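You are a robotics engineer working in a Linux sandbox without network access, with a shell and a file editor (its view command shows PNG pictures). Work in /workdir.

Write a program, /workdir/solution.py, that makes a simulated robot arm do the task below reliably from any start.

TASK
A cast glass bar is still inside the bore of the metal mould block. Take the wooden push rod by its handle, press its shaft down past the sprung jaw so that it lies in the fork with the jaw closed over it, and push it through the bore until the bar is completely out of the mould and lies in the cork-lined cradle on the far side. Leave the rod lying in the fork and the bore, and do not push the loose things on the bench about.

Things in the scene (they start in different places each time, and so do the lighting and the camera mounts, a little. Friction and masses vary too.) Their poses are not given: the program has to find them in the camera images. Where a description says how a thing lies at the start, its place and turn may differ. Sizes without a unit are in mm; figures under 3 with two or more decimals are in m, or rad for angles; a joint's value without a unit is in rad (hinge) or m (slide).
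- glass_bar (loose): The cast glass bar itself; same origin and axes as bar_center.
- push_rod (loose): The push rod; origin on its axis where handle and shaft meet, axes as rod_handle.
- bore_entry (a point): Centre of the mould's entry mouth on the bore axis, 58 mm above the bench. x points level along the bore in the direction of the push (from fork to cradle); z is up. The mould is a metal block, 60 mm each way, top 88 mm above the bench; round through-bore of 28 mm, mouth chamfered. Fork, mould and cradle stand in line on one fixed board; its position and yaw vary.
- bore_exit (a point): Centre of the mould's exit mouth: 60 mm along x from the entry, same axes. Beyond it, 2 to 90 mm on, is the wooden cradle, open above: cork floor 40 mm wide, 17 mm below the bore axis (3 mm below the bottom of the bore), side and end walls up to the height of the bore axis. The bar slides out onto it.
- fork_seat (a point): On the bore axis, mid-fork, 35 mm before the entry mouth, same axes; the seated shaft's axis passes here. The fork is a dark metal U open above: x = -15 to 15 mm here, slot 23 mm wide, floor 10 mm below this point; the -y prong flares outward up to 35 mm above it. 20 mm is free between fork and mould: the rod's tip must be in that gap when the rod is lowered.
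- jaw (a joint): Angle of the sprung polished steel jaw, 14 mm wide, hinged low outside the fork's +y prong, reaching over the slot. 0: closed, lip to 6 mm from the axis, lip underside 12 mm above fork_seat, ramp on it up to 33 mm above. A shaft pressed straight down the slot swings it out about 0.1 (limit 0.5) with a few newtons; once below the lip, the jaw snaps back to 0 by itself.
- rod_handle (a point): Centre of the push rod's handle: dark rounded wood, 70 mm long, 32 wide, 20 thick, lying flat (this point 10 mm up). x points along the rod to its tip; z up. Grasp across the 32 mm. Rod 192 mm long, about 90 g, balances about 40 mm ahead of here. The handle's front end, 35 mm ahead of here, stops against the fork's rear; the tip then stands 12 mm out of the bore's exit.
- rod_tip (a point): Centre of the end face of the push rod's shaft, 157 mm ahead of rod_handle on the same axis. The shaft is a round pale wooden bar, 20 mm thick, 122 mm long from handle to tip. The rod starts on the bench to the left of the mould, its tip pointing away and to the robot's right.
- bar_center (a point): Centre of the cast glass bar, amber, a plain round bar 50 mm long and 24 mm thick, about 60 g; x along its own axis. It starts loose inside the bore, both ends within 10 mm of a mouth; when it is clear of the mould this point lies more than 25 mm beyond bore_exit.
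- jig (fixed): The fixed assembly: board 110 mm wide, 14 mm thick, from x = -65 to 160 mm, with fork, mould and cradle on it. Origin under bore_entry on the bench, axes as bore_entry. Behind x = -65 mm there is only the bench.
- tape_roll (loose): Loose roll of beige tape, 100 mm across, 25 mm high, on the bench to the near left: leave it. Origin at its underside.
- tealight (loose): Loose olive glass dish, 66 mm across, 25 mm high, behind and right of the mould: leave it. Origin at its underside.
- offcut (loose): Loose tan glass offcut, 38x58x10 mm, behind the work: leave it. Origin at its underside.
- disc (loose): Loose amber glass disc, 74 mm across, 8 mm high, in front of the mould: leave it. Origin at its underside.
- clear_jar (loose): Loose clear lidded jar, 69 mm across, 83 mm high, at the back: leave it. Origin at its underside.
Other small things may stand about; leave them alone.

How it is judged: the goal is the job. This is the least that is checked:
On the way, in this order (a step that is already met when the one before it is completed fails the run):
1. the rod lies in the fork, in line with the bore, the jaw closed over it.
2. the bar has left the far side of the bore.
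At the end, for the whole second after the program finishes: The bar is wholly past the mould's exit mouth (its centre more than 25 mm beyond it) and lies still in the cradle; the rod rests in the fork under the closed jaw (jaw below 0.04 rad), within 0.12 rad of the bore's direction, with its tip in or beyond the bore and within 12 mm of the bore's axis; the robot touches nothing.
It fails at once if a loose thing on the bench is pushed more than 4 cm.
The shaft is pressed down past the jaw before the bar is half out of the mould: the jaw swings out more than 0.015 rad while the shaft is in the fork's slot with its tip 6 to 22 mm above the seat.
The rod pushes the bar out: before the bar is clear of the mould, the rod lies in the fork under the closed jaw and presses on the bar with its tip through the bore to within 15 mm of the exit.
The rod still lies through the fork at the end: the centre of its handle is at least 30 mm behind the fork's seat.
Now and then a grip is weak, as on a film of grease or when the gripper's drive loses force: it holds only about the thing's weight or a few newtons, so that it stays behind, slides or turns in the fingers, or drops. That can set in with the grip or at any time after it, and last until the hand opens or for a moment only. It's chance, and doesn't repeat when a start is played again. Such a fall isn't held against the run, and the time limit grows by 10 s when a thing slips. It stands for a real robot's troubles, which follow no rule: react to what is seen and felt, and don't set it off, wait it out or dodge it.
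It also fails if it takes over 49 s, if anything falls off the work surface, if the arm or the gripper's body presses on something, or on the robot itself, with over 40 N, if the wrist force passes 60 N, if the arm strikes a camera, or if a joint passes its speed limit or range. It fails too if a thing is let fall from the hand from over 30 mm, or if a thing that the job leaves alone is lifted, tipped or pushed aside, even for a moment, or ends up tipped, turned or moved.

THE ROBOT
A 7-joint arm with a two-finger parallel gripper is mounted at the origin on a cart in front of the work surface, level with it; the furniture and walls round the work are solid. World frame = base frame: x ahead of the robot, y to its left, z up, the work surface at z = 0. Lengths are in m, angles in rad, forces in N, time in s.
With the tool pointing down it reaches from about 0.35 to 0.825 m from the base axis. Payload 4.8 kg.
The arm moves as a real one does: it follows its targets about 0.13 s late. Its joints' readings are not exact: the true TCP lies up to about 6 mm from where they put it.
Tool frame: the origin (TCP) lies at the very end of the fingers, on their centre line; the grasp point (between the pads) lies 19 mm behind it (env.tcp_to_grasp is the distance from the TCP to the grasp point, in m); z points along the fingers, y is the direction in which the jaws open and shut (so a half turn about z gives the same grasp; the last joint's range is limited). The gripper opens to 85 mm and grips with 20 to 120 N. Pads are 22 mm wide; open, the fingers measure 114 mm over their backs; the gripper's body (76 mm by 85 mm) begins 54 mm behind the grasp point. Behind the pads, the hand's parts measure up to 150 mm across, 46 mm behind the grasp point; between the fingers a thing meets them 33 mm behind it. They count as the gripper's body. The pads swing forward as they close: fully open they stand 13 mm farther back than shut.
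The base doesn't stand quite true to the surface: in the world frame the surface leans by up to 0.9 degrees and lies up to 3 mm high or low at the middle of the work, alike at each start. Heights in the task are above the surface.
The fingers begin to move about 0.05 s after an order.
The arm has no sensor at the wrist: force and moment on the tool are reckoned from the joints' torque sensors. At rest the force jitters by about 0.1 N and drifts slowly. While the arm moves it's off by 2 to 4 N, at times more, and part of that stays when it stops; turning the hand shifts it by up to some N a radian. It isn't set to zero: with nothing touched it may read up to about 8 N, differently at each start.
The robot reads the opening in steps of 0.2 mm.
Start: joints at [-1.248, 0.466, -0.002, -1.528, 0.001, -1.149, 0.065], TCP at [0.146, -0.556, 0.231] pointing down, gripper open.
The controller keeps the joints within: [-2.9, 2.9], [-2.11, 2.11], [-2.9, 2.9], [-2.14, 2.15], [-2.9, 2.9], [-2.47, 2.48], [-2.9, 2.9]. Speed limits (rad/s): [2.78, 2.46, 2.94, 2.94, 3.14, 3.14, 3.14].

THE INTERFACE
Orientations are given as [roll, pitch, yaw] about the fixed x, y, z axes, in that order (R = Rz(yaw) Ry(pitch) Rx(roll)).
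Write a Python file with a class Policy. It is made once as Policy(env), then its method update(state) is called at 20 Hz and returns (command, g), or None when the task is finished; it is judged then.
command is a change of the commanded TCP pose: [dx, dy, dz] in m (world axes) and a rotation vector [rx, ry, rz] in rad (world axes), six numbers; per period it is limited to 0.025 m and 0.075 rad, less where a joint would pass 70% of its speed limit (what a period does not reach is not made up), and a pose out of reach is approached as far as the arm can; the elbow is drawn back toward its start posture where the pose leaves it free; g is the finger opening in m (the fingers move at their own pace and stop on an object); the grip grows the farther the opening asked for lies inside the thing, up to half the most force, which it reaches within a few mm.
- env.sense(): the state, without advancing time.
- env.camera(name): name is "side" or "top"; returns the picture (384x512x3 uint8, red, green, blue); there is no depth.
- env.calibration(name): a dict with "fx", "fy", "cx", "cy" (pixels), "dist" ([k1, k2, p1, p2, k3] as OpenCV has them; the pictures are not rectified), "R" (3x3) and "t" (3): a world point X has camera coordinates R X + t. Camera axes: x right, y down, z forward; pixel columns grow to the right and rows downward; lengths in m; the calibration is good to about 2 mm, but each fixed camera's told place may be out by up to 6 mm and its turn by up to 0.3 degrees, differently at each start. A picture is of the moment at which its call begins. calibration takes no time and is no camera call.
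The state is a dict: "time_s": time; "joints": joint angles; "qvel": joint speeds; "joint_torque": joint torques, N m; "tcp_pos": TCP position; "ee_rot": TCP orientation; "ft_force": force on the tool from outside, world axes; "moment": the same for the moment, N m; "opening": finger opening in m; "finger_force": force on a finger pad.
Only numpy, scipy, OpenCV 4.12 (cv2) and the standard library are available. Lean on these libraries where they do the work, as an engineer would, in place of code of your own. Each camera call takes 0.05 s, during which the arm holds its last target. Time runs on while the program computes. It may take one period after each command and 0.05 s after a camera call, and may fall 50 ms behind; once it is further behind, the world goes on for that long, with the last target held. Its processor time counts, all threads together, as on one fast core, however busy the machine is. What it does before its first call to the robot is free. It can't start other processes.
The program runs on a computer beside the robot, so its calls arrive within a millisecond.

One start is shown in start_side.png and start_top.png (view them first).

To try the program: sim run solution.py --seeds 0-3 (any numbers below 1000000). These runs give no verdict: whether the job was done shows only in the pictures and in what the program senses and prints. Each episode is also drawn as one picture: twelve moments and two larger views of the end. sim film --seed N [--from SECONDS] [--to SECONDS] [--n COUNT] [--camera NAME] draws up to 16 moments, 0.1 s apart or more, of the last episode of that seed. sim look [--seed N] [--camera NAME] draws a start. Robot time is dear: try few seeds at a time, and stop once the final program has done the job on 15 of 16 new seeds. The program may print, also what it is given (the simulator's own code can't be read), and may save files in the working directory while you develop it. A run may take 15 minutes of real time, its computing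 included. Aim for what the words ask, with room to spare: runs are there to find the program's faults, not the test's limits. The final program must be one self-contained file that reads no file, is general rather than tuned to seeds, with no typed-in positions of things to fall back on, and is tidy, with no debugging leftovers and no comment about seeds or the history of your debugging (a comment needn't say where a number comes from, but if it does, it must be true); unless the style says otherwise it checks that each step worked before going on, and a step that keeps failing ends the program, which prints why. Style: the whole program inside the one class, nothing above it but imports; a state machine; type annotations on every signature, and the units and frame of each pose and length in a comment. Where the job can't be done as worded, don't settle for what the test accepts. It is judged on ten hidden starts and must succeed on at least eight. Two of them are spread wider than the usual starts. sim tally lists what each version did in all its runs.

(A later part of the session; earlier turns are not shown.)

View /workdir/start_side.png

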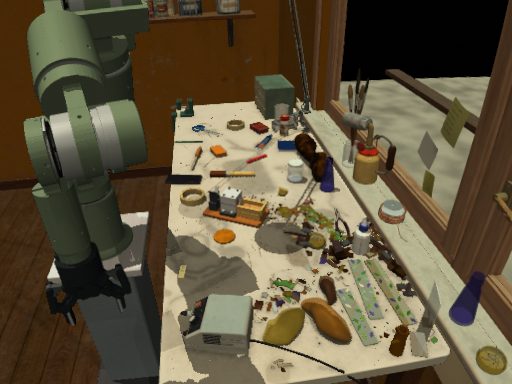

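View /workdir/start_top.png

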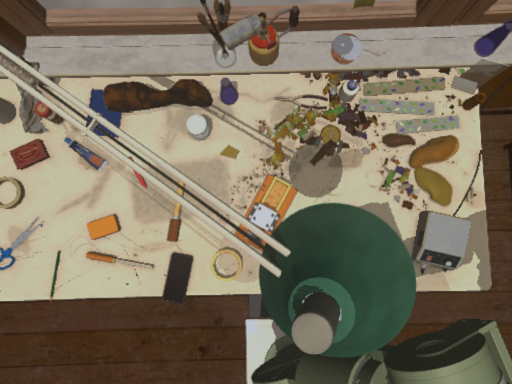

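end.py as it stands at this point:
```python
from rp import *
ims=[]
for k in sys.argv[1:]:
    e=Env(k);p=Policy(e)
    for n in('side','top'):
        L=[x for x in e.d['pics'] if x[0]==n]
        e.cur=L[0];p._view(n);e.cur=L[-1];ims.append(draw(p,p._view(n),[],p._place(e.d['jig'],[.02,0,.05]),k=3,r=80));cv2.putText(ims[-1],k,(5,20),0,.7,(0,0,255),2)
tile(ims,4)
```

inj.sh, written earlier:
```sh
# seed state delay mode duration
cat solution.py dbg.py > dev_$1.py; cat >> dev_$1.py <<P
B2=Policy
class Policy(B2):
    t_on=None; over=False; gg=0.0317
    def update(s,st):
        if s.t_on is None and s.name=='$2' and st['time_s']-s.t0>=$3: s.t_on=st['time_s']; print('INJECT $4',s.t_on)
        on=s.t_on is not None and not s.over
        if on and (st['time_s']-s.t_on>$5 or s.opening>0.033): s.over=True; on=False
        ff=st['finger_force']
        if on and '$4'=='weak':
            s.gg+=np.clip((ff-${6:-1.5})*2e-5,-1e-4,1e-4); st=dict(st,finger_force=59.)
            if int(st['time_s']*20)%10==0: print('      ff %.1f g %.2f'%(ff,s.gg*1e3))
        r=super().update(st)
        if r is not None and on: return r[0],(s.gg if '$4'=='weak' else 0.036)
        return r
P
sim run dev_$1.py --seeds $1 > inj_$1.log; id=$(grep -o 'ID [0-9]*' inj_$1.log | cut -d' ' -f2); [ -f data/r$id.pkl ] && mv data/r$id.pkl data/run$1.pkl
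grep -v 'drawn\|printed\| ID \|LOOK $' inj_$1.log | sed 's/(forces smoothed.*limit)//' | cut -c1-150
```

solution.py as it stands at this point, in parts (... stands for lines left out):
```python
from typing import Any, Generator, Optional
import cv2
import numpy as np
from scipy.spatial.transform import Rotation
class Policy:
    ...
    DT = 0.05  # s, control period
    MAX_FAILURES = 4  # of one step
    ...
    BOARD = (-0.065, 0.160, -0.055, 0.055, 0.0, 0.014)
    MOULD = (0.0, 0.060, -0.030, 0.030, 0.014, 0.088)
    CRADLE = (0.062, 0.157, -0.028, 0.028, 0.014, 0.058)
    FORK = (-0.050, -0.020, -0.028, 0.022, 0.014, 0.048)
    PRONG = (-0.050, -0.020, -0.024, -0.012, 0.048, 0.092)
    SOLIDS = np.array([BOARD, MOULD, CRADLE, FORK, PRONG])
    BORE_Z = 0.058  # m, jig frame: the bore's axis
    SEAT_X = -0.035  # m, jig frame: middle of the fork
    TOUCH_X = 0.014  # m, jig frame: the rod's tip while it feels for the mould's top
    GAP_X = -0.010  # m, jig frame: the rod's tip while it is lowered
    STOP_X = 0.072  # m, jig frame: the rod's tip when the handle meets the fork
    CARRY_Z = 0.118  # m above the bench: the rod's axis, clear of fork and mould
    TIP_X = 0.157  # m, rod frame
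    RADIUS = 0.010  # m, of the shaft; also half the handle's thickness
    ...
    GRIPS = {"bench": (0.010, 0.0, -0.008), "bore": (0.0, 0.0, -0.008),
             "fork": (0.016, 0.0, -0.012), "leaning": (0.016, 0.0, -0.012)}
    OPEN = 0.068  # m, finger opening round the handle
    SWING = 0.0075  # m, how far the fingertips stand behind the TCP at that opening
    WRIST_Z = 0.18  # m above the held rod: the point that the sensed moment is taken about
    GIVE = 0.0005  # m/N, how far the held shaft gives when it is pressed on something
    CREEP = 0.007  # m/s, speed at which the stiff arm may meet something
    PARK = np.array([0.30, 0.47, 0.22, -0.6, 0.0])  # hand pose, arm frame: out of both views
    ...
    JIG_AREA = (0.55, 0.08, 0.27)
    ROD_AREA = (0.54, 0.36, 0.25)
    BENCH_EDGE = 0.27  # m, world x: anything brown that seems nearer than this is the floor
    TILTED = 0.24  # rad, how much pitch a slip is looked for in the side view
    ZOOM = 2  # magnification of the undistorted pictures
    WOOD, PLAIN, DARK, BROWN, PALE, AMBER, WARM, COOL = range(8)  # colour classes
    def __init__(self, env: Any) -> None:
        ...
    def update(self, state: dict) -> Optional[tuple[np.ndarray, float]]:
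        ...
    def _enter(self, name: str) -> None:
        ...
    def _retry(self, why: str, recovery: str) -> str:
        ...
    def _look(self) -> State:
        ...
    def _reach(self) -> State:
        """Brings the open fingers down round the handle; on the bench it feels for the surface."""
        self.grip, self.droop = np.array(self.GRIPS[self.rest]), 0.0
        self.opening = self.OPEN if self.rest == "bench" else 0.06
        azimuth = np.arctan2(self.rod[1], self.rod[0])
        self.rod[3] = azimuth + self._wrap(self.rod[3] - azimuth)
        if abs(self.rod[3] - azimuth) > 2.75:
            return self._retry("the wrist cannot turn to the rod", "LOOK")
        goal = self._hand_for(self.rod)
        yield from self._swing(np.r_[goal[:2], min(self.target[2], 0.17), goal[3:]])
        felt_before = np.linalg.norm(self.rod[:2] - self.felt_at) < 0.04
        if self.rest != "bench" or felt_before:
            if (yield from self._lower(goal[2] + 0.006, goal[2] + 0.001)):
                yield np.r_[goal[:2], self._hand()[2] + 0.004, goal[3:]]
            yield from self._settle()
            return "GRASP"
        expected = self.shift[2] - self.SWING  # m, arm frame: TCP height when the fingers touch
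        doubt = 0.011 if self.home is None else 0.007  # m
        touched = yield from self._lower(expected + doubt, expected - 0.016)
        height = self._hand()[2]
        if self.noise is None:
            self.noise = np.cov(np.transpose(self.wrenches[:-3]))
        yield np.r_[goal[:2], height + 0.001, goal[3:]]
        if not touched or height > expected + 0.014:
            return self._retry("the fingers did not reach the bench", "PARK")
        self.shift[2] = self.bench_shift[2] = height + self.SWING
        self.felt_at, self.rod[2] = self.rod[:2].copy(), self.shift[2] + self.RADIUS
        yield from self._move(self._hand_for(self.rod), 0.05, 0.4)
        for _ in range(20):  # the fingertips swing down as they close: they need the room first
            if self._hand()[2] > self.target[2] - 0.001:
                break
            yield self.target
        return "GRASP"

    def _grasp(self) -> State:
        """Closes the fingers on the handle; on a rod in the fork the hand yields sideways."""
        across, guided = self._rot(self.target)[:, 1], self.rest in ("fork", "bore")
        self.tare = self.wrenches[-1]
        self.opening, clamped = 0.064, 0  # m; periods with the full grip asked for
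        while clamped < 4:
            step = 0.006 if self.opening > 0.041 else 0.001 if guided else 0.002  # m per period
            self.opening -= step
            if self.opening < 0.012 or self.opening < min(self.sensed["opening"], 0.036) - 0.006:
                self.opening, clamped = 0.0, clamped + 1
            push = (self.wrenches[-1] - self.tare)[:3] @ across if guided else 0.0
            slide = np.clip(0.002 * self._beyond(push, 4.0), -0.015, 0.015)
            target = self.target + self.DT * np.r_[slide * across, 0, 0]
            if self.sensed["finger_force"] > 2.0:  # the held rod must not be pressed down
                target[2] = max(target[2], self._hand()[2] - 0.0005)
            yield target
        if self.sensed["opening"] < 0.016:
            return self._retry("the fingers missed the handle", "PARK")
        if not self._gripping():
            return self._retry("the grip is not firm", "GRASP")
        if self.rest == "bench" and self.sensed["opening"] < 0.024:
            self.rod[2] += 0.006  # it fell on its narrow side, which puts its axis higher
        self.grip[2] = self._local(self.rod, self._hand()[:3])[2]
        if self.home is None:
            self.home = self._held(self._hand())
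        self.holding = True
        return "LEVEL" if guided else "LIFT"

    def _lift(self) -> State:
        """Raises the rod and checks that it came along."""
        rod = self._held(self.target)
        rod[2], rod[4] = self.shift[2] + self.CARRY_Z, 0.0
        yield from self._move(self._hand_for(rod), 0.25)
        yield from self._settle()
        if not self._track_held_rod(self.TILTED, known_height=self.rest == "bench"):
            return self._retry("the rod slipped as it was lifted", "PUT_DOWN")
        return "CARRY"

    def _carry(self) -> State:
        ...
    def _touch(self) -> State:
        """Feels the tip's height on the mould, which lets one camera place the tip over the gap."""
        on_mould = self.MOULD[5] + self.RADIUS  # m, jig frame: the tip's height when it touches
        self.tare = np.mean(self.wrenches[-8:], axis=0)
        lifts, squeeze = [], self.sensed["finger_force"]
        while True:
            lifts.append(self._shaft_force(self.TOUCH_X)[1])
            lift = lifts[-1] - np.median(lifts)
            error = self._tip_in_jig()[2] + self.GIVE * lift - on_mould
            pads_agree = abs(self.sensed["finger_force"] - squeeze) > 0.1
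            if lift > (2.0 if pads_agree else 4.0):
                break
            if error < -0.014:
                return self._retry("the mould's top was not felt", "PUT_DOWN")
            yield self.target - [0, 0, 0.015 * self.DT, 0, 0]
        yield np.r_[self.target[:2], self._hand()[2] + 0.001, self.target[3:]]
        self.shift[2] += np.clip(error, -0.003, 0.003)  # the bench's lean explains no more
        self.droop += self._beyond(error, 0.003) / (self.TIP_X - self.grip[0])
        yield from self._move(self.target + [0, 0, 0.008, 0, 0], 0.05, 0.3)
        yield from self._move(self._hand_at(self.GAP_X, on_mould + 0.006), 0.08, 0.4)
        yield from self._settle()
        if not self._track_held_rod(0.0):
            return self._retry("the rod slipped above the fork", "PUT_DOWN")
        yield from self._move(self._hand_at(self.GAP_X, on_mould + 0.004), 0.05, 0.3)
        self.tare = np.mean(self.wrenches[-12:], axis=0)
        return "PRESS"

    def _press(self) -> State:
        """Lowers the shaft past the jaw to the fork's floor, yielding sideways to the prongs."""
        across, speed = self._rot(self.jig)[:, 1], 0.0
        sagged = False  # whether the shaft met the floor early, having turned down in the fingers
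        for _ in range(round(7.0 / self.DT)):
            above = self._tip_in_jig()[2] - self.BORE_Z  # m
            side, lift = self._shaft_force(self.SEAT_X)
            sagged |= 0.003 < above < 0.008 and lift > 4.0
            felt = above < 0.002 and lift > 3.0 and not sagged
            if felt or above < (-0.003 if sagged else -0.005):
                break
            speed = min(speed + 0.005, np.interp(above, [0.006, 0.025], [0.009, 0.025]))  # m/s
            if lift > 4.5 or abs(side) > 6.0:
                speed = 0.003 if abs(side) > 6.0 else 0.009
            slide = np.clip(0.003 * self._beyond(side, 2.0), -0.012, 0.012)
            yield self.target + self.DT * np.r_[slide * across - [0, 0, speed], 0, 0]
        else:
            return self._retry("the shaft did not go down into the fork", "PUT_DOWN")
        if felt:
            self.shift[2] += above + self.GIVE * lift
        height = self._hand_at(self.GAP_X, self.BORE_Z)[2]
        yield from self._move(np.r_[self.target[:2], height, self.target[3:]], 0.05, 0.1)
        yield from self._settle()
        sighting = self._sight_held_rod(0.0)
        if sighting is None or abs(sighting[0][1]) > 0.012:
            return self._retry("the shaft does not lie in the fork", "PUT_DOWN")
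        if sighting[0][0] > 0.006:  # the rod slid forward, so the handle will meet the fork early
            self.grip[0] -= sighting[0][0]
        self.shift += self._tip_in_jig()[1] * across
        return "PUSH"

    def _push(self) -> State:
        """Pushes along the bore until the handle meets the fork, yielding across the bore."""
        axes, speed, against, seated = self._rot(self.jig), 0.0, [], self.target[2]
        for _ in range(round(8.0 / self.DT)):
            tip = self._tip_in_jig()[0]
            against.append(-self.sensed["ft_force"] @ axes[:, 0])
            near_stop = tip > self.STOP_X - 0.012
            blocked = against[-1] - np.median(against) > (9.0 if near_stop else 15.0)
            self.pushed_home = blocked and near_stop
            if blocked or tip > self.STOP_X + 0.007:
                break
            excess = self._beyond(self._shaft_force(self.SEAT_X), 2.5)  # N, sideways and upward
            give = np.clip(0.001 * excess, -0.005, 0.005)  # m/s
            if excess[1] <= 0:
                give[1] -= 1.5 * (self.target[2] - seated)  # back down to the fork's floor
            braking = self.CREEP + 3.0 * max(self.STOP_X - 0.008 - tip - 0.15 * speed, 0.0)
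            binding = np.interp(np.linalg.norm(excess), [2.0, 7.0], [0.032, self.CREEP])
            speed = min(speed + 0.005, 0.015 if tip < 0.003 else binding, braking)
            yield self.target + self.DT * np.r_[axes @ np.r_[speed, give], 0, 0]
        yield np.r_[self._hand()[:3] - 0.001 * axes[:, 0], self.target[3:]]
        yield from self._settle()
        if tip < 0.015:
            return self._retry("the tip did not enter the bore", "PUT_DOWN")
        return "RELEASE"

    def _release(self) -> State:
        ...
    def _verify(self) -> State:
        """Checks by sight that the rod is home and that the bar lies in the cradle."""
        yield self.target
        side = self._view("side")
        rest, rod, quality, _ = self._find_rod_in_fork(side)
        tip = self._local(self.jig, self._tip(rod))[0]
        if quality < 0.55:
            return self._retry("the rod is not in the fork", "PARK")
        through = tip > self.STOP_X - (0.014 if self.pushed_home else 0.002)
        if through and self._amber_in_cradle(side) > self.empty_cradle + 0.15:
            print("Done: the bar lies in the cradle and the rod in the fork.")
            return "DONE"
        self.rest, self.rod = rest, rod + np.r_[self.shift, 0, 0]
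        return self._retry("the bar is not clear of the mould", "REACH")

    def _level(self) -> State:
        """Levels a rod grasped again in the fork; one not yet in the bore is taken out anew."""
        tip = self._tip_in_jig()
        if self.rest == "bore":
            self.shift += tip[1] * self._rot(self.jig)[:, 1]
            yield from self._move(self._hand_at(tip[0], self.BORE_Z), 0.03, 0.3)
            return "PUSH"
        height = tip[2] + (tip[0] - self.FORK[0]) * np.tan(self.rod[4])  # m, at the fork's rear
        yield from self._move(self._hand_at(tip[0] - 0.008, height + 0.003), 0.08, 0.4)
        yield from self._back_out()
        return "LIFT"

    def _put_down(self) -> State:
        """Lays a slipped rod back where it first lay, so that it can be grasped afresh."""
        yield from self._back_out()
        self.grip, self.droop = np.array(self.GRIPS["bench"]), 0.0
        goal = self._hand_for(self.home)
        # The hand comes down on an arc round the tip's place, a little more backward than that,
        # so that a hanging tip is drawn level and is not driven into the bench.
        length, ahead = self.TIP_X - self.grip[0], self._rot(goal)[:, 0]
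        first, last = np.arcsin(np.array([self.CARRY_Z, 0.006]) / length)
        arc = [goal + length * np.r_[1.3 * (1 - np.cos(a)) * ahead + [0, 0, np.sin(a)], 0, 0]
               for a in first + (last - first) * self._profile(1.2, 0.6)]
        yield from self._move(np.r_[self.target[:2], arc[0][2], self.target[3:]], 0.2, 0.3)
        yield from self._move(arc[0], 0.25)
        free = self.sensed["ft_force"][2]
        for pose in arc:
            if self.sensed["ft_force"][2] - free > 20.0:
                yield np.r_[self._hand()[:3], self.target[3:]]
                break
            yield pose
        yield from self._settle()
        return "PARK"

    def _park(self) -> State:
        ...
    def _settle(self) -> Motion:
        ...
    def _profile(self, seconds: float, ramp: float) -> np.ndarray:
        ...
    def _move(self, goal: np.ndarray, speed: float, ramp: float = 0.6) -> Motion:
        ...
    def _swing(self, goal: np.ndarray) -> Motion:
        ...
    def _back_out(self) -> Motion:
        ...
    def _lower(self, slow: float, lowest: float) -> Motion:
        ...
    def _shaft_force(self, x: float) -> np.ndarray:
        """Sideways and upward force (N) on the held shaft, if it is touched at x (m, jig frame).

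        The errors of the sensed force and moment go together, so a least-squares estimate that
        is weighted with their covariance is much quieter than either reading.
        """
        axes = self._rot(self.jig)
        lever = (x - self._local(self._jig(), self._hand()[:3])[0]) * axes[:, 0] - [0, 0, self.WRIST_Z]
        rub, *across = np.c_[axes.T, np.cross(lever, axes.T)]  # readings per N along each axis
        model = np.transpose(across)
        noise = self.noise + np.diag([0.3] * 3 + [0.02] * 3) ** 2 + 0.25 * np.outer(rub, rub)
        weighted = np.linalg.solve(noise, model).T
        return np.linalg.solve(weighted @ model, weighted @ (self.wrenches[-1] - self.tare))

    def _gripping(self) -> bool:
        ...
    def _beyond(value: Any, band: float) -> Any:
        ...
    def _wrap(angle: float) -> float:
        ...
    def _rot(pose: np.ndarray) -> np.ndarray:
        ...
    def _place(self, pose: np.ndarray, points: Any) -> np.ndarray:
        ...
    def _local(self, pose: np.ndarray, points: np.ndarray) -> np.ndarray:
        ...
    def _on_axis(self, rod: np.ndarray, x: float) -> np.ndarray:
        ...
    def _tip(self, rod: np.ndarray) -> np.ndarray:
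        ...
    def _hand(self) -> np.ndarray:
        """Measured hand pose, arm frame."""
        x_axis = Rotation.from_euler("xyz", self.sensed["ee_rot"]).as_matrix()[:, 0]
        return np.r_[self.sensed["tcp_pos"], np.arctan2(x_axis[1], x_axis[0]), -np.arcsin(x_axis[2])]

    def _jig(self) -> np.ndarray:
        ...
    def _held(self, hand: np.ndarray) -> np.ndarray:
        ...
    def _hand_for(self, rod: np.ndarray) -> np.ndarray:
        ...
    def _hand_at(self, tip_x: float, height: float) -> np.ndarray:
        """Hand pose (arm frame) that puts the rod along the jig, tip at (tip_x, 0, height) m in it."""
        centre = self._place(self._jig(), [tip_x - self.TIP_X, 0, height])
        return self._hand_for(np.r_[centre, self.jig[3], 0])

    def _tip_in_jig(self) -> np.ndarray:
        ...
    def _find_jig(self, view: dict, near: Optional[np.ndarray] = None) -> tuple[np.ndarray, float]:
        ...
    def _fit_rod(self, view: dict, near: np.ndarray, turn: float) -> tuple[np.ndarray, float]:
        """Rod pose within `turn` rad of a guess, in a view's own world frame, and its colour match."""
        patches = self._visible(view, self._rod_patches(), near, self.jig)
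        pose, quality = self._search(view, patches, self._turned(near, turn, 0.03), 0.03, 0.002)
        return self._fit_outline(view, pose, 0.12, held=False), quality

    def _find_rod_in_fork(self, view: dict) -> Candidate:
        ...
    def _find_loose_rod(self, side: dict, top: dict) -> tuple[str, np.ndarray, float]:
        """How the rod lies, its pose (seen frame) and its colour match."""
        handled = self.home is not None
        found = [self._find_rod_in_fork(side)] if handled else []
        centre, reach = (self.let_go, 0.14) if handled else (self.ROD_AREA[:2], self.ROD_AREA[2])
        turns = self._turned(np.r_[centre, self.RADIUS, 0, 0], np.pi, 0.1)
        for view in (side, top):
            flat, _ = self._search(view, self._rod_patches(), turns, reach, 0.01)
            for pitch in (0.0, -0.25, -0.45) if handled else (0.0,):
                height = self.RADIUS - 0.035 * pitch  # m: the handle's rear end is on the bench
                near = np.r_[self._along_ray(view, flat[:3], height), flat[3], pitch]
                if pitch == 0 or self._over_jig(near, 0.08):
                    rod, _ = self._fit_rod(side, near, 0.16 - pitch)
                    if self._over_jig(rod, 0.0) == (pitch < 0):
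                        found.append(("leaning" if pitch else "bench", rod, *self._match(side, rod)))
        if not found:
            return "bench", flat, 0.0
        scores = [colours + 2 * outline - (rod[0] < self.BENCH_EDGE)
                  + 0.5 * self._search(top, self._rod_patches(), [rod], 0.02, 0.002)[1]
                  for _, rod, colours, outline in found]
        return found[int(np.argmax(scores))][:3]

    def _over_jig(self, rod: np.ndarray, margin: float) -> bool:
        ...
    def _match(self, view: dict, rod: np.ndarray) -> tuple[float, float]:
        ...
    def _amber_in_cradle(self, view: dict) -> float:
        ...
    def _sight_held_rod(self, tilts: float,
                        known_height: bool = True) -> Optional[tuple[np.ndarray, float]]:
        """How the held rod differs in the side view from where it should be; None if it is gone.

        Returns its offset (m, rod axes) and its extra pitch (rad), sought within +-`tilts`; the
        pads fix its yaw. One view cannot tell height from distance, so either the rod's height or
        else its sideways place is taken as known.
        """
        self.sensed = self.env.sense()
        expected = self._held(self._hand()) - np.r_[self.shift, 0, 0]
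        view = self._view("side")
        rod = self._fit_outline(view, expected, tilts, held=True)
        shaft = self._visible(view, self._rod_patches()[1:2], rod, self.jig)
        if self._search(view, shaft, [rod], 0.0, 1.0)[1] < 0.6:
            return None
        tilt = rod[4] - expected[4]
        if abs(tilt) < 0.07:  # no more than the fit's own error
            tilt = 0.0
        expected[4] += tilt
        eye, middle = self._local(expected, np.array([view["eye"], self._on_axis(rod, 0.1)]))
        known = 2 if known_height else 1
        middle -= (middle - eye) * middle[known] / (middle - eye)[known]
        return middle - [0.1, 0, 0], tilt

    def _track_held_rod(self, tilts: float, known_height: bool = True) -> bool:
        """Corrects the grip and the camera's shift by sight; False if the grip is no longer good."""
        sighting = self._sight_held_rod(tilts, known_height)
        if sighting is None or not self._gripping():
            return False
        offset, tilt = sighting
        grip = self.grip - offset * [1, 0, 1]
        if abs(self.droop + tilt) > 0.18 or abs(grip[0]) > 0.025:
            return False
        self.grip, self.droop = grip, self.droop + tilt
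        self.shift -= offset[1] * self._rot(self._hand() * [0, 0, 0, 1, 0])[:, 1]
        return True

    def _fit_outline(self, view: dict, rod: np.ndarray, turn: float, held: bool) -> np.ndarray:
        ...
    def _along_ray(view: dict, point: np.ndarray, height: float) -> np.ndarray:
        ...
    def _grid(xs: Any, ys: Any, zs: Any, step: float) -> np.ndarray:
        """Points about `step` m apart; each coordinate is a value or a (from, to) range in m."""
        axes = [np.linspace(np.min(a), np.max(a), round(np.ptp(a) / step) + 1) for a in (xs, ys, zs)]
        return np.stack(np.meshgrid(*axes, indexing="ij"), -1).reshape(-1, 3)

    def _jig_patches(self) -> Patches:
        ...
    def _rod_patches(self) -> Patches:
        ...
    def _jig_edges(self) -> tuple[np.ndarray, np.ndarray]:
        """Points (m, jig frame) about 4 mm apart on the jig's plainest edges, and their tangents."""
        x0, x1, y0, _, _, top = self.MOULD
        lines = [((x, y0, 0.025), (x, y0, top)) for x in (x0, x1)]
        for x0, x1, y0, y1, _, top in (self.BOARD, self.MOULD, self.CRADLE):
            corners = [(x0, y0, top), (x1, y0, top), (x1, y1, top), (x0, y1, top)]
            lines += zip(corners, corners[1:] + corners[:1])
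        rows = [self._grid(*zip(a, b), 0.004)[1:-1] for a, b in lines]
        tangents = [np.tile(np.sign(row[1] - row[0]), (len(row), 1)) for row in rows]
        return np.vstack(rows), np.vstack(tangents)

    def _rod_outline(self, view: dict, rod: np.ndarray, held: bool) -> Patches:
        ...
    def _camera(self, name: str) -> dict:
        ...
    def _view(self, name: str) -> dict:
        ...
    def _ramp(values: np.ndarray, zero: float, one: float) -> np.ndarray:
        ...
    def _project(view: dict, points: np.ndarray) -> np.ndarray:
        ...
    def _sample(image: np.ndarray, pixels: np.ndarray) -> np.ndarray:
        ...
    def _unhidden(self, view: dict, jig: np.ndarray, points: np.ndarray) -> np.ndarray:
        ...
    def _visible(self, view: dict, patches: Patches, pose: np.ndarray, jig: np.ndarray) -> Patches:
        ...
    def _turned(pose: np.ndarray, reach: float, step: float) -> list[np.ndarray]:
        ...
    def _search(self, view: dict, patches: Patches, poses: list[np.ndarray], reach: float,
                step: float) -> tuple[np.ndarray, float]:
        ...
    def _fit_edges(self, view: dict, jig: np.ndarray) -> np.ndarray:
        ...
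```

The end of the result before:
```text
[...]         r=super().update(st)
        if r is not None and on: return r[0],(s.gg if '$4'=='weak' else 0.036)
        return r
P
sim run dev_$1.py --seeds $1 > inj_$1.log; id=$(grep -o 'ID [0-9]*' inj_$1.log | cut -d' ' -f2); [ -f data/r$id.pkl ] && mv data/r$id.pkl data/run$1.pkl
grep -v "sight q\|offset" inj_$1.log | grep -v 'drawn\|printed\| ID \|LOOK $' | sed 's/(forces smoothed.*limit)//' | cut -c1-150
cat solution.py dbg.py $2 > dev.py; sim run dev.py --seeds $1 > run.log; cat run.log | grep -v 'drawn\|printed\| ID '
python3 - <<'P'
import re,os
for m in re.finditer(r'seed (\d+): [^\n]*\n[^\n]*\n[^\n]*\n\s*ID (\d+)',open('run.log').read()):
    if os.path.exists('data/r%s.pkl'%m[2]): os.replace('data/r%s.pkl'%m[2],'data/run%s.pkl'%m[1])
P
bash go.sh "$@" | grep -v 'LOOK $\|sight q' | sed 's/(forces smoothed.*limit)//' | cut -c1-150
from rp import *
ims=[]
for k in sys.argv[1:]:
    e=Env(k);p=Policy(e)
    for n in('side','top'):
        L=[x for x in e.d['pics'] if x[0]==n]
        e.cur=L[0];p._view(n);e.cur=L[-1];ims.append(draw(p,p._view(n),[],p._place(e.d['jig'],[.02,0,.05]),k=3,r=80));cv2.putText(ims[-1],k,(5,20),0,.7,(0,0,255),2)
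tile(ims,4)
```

```bash
cd /workdir && cp solution.py sol_before_tidy.py && python3 - <<'P'
s=open('solution.py').read()
def r(a,b):
    global s
    assert s.count(a)==1,a
    s=s.replace(a,b)
r('''        lever = (x - self._local(self._jig(), self._hand()[:3])[0]) * axes[:, 0] - [0, 0, self.WRIST_Z]
''','''        ahead = x - self._local(self._jig(), self._hand()[:3])[0]  # m, from the TCP
        lever = ahead * axes[:, 0] - [0, 0, self.WRIST_Z]  # m, arm frame
''')
r('''        return np.r_[self.sensed["tcp_pos"], np.arctan2(x_axis[1], x_axis[0]), -np.arcsin(x_axis[2])]
''','''        yaw, pitch = np.arctan2(x_axis[1], x_axis[0]), -np.arcsin(x_axis[2])
        return np.r_[self.sensed["tcp_pos"], yaw, pitch]
''')
r('''"""Hand pose (arm frame) that puts the rod along the jig, tip at (tip_x, 0, height) m in it."""''',
  '''"""Hand pose (arm frame) for a level rod with its tip at (tip_x, 0, height) m, jig frame."""''')
r('''"""Rod pose within `turn` rad of a guess, in a view's own world frame, and its colour match."""''',
  '''"""Rod pose (the view's world frame) within `turn` rad of a guess, and its colour match."""''')
r('''                        found.append(("leaning" if pitch else "bench", rod, *self._match(side, rod)))
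''','''                        rest = "leaning" if pitch else "bench"
                        found.append((rest, rod, *self._match(side, rod)))
''')
r('''"""Corrects the grip and the camera's shift by sight; False if the grip is no longer good."""''',
  '''"""Corrects the grip and the camera's shift by sight; False if the grip has failed."""''')
r('''        axes = [np.linspace(np.min(a), np.max(a), round(np.ptp(a) / step) + 1) for a in (xs, ys, zs)]
''','''        axes = [np.linspace(np.min(a), np.max(a), round(np.ptp(a) / step) + 1)
                for a in (xs, ys, zs)]
''')
r('''"""Points (m, jig frame) about 4 mm apart on the jig's plainest edges, and their tangents."""''',
  '''"""Points (m, jig frame) 4 mm or so apart on the jig's plain edges, and their tangents."""''')
r('''            if lift > 4.5 or abs(side) > 6.0:
                speed = 0.003 if abs(side) > 6.0 else 0.009
            slide = np.clip(0.003 * self._beyond(side, 2.0), -0.012, 0.012)
''','''            if abs(side) > 6.0:
                speed = 0.003
            elif lift > 4.5:
                speed = 0.009
            slide = np.clip(0.003 * self._beyond(side, 2.0), -0.012, 0.012)  # m/s
''')
r('''            above = self._tip_in_jig()[2] - self.BORE_Z  # m
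            side, lift = self._shaft_force(self.SEAT_X)
''','''            above = self._tip_in_jig()[2] - self.BORE_Z  # m, of the tip over the seat
            side, lift = self._shaft_force(self.SEAT_X)  # N
''')
r('''        height = self._hand_at(self.GAP_X, self.BORE_Z)[2]
''','''        height = self._hand_at(self.GAP_X, self.BORE_Z)[2]  # m, arm frame
''')
r('''            tip = self._tip_in_jig()[0]
            against.append(-self.sensed["ft_force"] @ axes[:, 0])
''','''            tip = self._tip_in_jig()[0]  # m, jig frame
            against.append(-self.sensed["ft_force"] @ axes[:, 0])  # N
''')
r('''        tip = self._local(self.jig, self._tip(rod))[0]
''','''        tip = self._local(self.jig, self._tip(rod))[0]  # m, jig frame
''')
r('''            error = self._tip_in_jig()[2] + self.GIVE * lift - on_mould
''','''            error = self._tip_in_jig()[2] + self.GIVE * lift - on_mould  # m
''')
r('''        height = self._hand()[2]
        if self.noise''','''        height = self._hand()[2]  # m, arm frame
        if self.noise''')
r('''        goal = self._hand_for(self.rod)
        yield from self._swing''','''        goal = self._hand_for(self.rod)  # hand pose, arm frame
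        yield from self._swing''')
r('''        goal = self._hand_for(self.home)
''','''        goal = self._hand_for(self.home)  # hand pose, arm frame
''')
r('''        length, ahead = self.TIP_X - self.grip[0], self._rot(goal)[:, 0]
''','''        length, ahead = self.TIP_X - self.grip[0], self._rot(goal)[:, 0]  # m; direction
''')
r('''        rod = self._held(self.target)
''','''        rod = self._held(self.target)  # pose, arm frame
''')
r('''            slide = np.clip(0.002 * self._beyond(push, 4.0), -0.015, 0.015)
''','''            slide = np.clip(0.002 * self._beyond(push, 4.0), -0.015, 0.015)  # m/s
''')
r('''        tip = self._tip_in_jig()
        if self.rest == "bore":''','''        tip = self._tip_in_jig()  # m, jig frame
        if self.rest == "bore":''')
r('''        tip = self._tip_in_jig()
        if abs(tip[1]) < 0.03 and tip[0] > self.FORK[0]:
            back = (self.FORK[0] - 0.003 - tip[0]) * self._rot(self.jig)[:, 0]
''','''        tip = self._tip_in_jig()  # m, jig frame
        if abs(tip[1]) < 0.03 and tip[0] > self.FORK[0]:
            back = (self.FORK[0] - 0.003 - tip[0]) * self._rot(self.jig)[:, 0]  # m, arm frame
''')
r('''        expected = self._held(self._hand()) - np.r_[self.shift, 0, 0]
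''','''        expected = self._held(self._hand()) - np.r_[self.shift, 0, 0]  # rod pose, seen frame
''')
r('''        grip = self.grip - offset * [1, 0, 1]
''','''        grip = self.grip - offset * [1, 0, 1]  # m, rod frame
''')
open('solution.py','w').write(s)
P
awk 'length>100{print FILENAME": "FNR": "length}' solution.py; python3 -c "import solution"; tail -5 solution.py; bash inj.sh 17 PRESS 0.1 weak 99 3
```

```text
                       * normals).sum(1) for change in span]
            columns = 4 * trials @ np.float32(slides) + (contrast.shape[1] - 1) / 2
            scores = cv2.remap(contrast, columns, rows, cv2.INTER_LINEAR).mean(1)
            jig = jig + trials[scores.argmax()] @ span
        return jig
seed 17: ran (37.41 s, 1.26 s of it while the program computed)
  peaks : {'wrist_N': 34.69, 'joint_speed': 0.25}
    0.05 REACH tip [ 315.3 -711.8  238.4] shift [0.  7.9 0. ] maxF 3 ff 0
    8.77 GRASP tip [-276.8  206.8    9.7] shift [ 0.   7.9 -1.3] maxF 25 ff 0
    9.52 LIFT tip [-276.7  206.4   10.2] shift [ 0.   7.9 -1.3] maxF 8 ff 59
    10.72 CARRY tip [-278.4  205.5  119.8] shift [ 0.9  8.7 -1.3] maxF 6 ff 59
    13.37 TOUCH tip [ 15.4  -0.5 118.1] shift [-1.3  6.8 -1.3] maxF 5 ff 59
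    17.07 PRESS tip [ -8.8  -3.  104.5] shift [ 2.   9.6 -4.3] maxF 5 ff 59
    INJECT weak 17.2167
          ff 2.9 g 31.98
          ff 3.4 g 31.95
          ff 2.5 g 31.87
          ff 3.0 g 31.86
          ff 3.0 g 31.86
          ff 3.0 g 31.86
          ff 3.0 g 31.87
    20.77 PUSH tip [-10.9  -0.   55.5] shift [ 0.7  8.5 -4.3] maxF 7 ff 6
          ff 6.1 g 32.00
          ff 2.1 g 31.91
          ff 3.2 g 31.89
          ff 2.9 g 31.95
          ff 2.5 g 31.91
          ff 2.9 g 31.89
          ff 3.0 g 31.89
          ff 3.0 g 31.89
          ff 3.1 g 31.90
          ff 2.9 g 31.87
          ff 3.0 g 31.87
          ff 3.0 g 31.87
    26.62 RELEASE tip [79.7  1.8 57.8] shift [ 0.7  8.5 -4.3] maxF 9 ff 59
    28.32 VERIFY tip [ 78.2   1.7 159.7] shift [ 0.7  8.5 -4.3] maxF 6 ff 0
    VERIFY: the bar is not clear of the mould; going on with REACH.
    28.37 REACH tip [ 78.2   1.6 159.5] shift [ 0.7  8.5 -4.3] maxF 2 ff 0
    31.47 GRASP tip [68.2 -0.3 59.3] shift [ 0.7  8.5 -4.3] maxF 6 ff 0
    32.62 LEVEL tip [67.7  1.  57.9] shift [ 0.7  8.5 -4.3] maxF 31 ff 60
    33.07 PUSH tip [67.7  0.4 57.6] shift [ 1.4  9.1 -4.3] maxF 29 ff 60
    34.12 RELEASE tip [67.6  0.7 57.5] shift [ 1.4  9.1 -4.3] maxF 34 ff 61
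    35.82 VERIFY tip [ 66.8  -0.2 160.1] shift [ 1.4  9.1 -4.3] maxF 35 ff 0
    Done: the bar lies in the cradle and the rod in the fork.
    35.87 DONE tip [ 66.9  -0.3 159.8] shift [ 1.4  9.1 -4.3] maxF 3 ff 0
1 run
```

```bash
cd /workdir && bash inj.sh 18 CARRY 0.8 drop 0.12; ls -t pics | head
```

```bash
cd /workdir && python3 end.py 17
```

View /workdir/z.png

```text
seed 18: stopped at 14.91 s: the force at the wrist passed 60 N (14.91 s, 1.1 s of it while the program computed)
  peaks : {'wrist_N': 63.2, 'joint_speed': 0.22}
    0.05 REACH tip [ 446.1 -620.2  238.4] shift [ 2.5 -7.3  0. ] maxF 2 ff 0
    9.08 GRASP tip [-194.1  292.1   10.5] shift [ 2.5 -7.3 -2.9] maxF 23 ff 0
    9.83 LIFT tip [-194.   291.5   10.2] shift [ 2.5 -7.3 -2.9] maxF 13 ff 58
    LIFT: the rod left the hand; going on with PARK.
    10.93 PARK tip [-195.8  292.6  121.8] shift [ 2.5 -7.3 -2.9] maxF 7 ff 0
    11.88 LOOK tip [-194.3  294.1  165.7] shift [ 2.5 -7.3 -2.9] maxF 5 ff 0
    11.93 REACH tip [-194.3  293.9  165.3] shift [ 2.5 -7.3 -2.9] maxF 3 ff 0
1 run
film_52_18.png
film_51_17.png
film_50_4.png
film_48_15.png
film_49_16.png
film_45_15.png
film_46_4.png
film_47_5.png
film_44_12.png
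film_43_14.png
```

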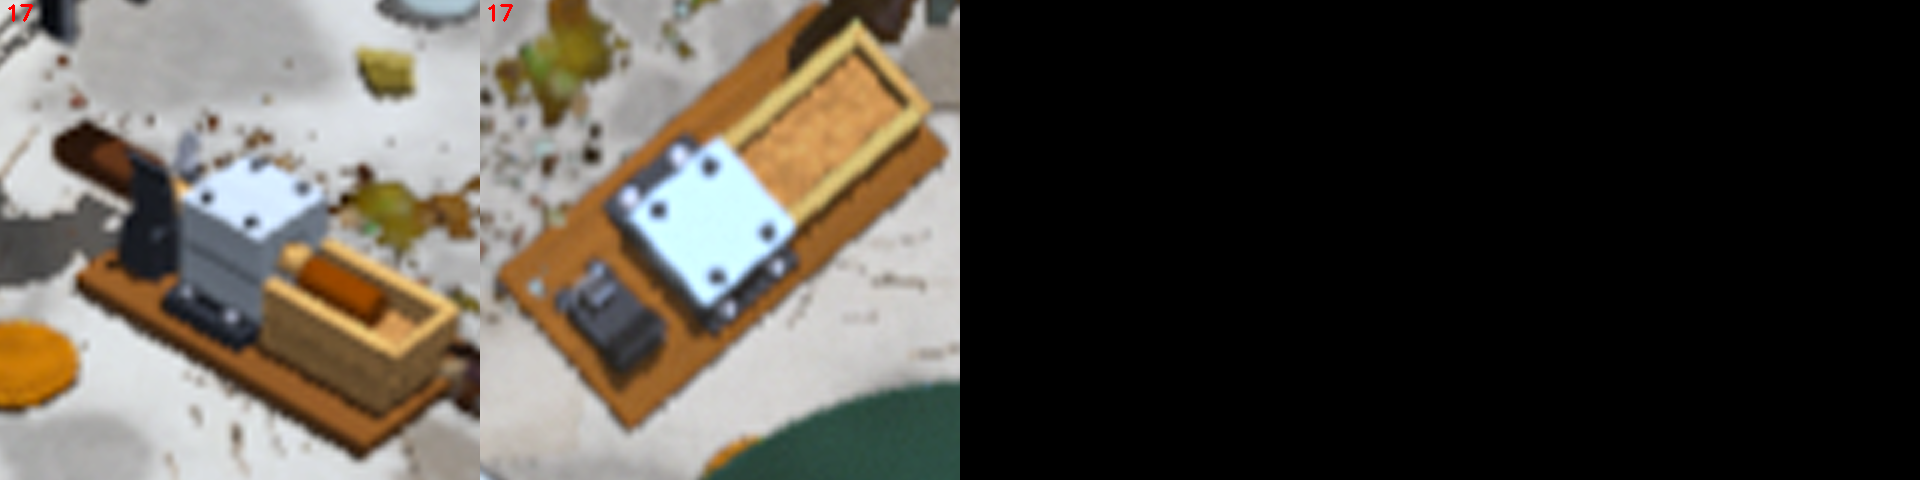

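View /workdir/pics/film_52_18.png

```bash
cd /workdir && cat dbg.py lg.py rp.py; cat inj_18.log | head -40; ls -la data/run18.pkl; sim film --seed 18 --from 10 --to 14.9 --n 12
```

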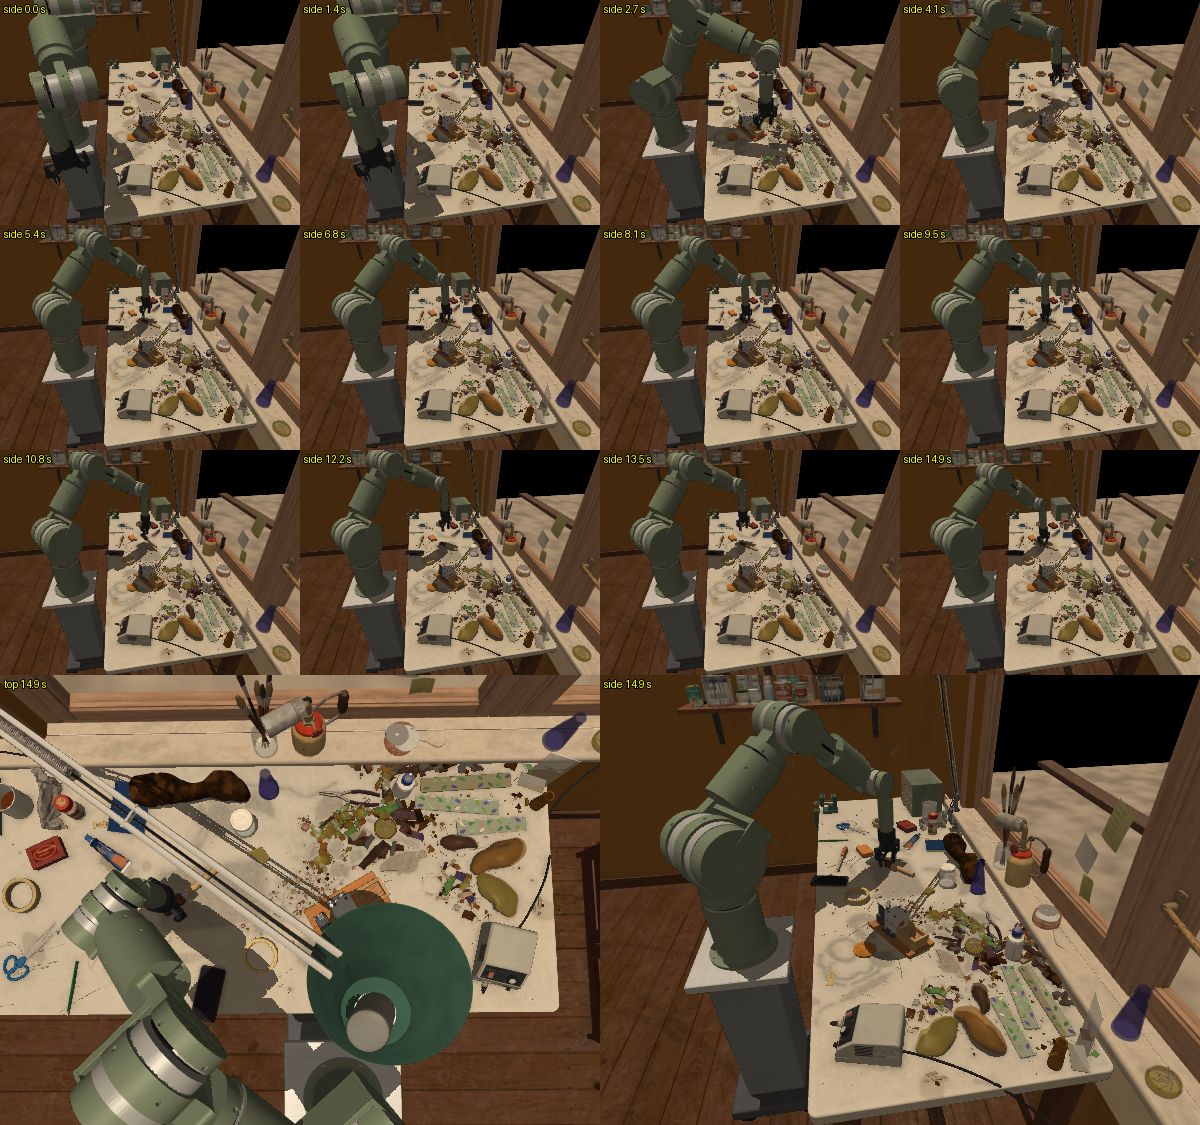

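```text

import pickle, os
np.set_printoptions(precision=3,suppress=True,linewidth=200)
Base=Policy
class Rec:
    def __init__(s,env): s.e=env; s.pics=[]; s.p=None
    def sense(s): return s.e.sense()
    def calibration(s,n): return s.e.calibration(n)
    def camera(s,n):
        st=s.e.sense(); im=s.e.camera(n); s.pics.append((n,s.p.name,st,im,s.p.shift.copy())); return im
class Policy(Base):
    def __init__(s,env):
        s.log=[]; r=Rec(env); r.p=s; s.name=''; s.id='%d'%(abs(env.calibration('top')['t'][0])*1e7); print('ID',s.id); super().__init__(r)
    def note(s,*a,**k): print('   ',*a,*['%s=%s'%(n,np.round(np.asarray(v,float),3)) for n,v in k.items()])
    def _enter(s,name):
        x=''
        if s.jig is not None:
            x='tip %s shift %s'%(np.round(s._local(s._jig(),s._tip(s._held(s._hand())))*1e3,1),np.round(s.shift*1e3,1))
            L=[l for l in s.log if l[0]==s.name and l[1]['time_s']>=s.t0]
            if L: x+=' maxF %.0f ff %.0f'%(max(np.linalg.norm(l[1]['ft_force']) for l in L),s.sensed['finger_force'])
        s.t0=s.sensed['time_s']
        print('%.2f'%s.sensed['time_s'],name,x); super()._enter(name)
    def save(s):
        pickle.dump(dict(log=s.log,pics=s.env.pics,jig=s.jig,cal={n:s.env.calibration(n) for n in('side','top')}),open('data/r%s.pkl'%s.id,'wb'))
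    def update(s,st):
        s.sensed=st
        s.log.append((s.name,st,s.target.copy(),s._hand(),(st['ft_force']@s._rot(s.jig),s._shaft_force(-.035)) if s.noise is not None else None,s._local(s._jig(),s._tip(s._held(s._hand()))) if s.jig is not None else None))
        r=super().update(st)
        if r is None or st["time_s"]>48.8 and st["time_s"]<48.87 or (np.linalg.norm(st['ft_force'])>45): s.save()
        return r
import pickle,sys,numpy as np,cv2
np.set_printoptions(precision=2,suppress=True,linewidth=200)
d=pickle.load(open(f'data/run{sys.argv[1]}.pkl','rb'))
for n,st,tg,h,ld,tip in d['log'][::int(sys.argv[3])]:
    if n in sys.argv[2].split(",") and ld is not None: print('%.2f'%st['time_s'],n,np.round(tip*1e3,1),np.round(ld[0],1),ld[1],'%.1f %.0f'%(st['opening']*1e3,st['finger_force']))
import pickle,cv2,numpy as np,sys
from solution import Policy
np.set_printoptions(precision=3,suppress=True,linewidth=200)
class Env:
    def __init__(s,k): s.d=pickle.load(open(f'data/run{k}.pkl','rb')); s.cur=s.d['pics'][0]
    def camera(s,n): return s.cur[3]
    def sense(s): return s.cur[2]
    def calibration(s,n): return s.d['cal'][n]
def draw(p,v,items,c,k=4,r=48):
    m=p._project(v,c).astype(int)-r
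    o=cv2.warpAffine(np.clip(v['rgb'][...,::-1]*200,0,255).astype(np.uint8),np.array([[k,0,-k*m[0]],[0,k,-k*m[1]]],float),(2*r*k,2*r*k),flags=cv2.INTER_CUBIC)
    for X in items:
        for u in (p._project(v,X)-m)*k: cv2.circle(o,tuple(np.round(u).astype(int)),1,(0,255,0),-1)
    return o
def tile(ims,n=5):
    ims=ims+[ims[0]*0]*(-len(ims)%n);cv2.imwrite('z.png',np.vstack([np.hstack(ims[i:i+n]) for i in range(0,len(ims),n)]))
if __name__=='__main__':
  ims=[]
  for k in sys.argv[1:]:
    e=Env(k);p=Policy(e);p._view('side');p.jig=e.d['jig']
    p.note=lambda *a,**kw:print(k,e.cur[1],*['%s=%s'%(n,np.round(v,3)) for n,v in kw.items()],end='\n' if 'shift' in kw else ' ')
    ref=p._fit_outline
    def rf(view,pose,a,held=False):
        r=ref(view,pose,a,held);O=p._rod_outline(view,r[0],held);X=p._place(r[0],np.r_[O[0][0]+O[1][0],O[2][0]+O[3][0]]/2);ims.append(draw(p,view,[X[p._unhidden(view,p.jig,X)]],p._place(r[0],[.08,0,0])));cv2.putText(ims[-1],k+e.cur[1],(5,20),0,.6,(0,0,255),2);return r
    p._fit_outline=rf
    for pic in e.d['pics']:
        if pic[0]=='side' and pic[1] in('LIFT','ALIGN','PRESS'):
            e.cur=pic;p.shift=(pic[4] if pic[1]=='LIFT' else sh).copy();p.droop=0;p._sight_held_rod(1);sh=p.shift.copy() if pic[1]=='LIFT' else sh
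  tile(ims)
seed 18: stopped at 14.91 s: the force at the wrist passed 60 N (14.91 s, 1.1 s of it while the program computed)
  peaks (forces smoothed over 0.04 s; joint_speed as a share of its limit): {'wrist_N': 63.2, 'joint_speed': 0.22}
  printed:
    ID 1226359
    0.00 LOOK 
    0.05 REACH tip [ 446.1 -620.2  238.4] shift [ 2.5 -7.3  0. ] maxF 2 ff 0
    9.08 GRASP tip [-194.1  292.1   10.5] shift [ 2.5 -7.3 -2.9] maxF 23 ff 0
    9.83 LIFT tip [-194.   291.5   10.2] shift [ 2.5 -7.3 -2.9] maxF 13 ff 58
    LIFT: the rod left the hand; going on with PARK.
    10.93 PARK tip [-195.8  292.6  121.8] shift [ 2.5 -7.3 -2.9] maxF 7 ff 0
    11.88 LOOK tip [-194.3  294.1  165.7] shift [ 2.5 -7.3 -2.9] maxF 5 ff 0
    11.93 REACH tip [-194.3  293.9  165.3] shift [ 2.5 -7.3 -2.9] maxF 3 ff 0
seed 18 drawn, picture: /workdir/pics/film_52_18.png
1 run
-rw-r--r-- 1 agent agent 2573175 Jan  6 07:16 data/run18.pkl
picture: /workdir/pics/part_0_18.png
```

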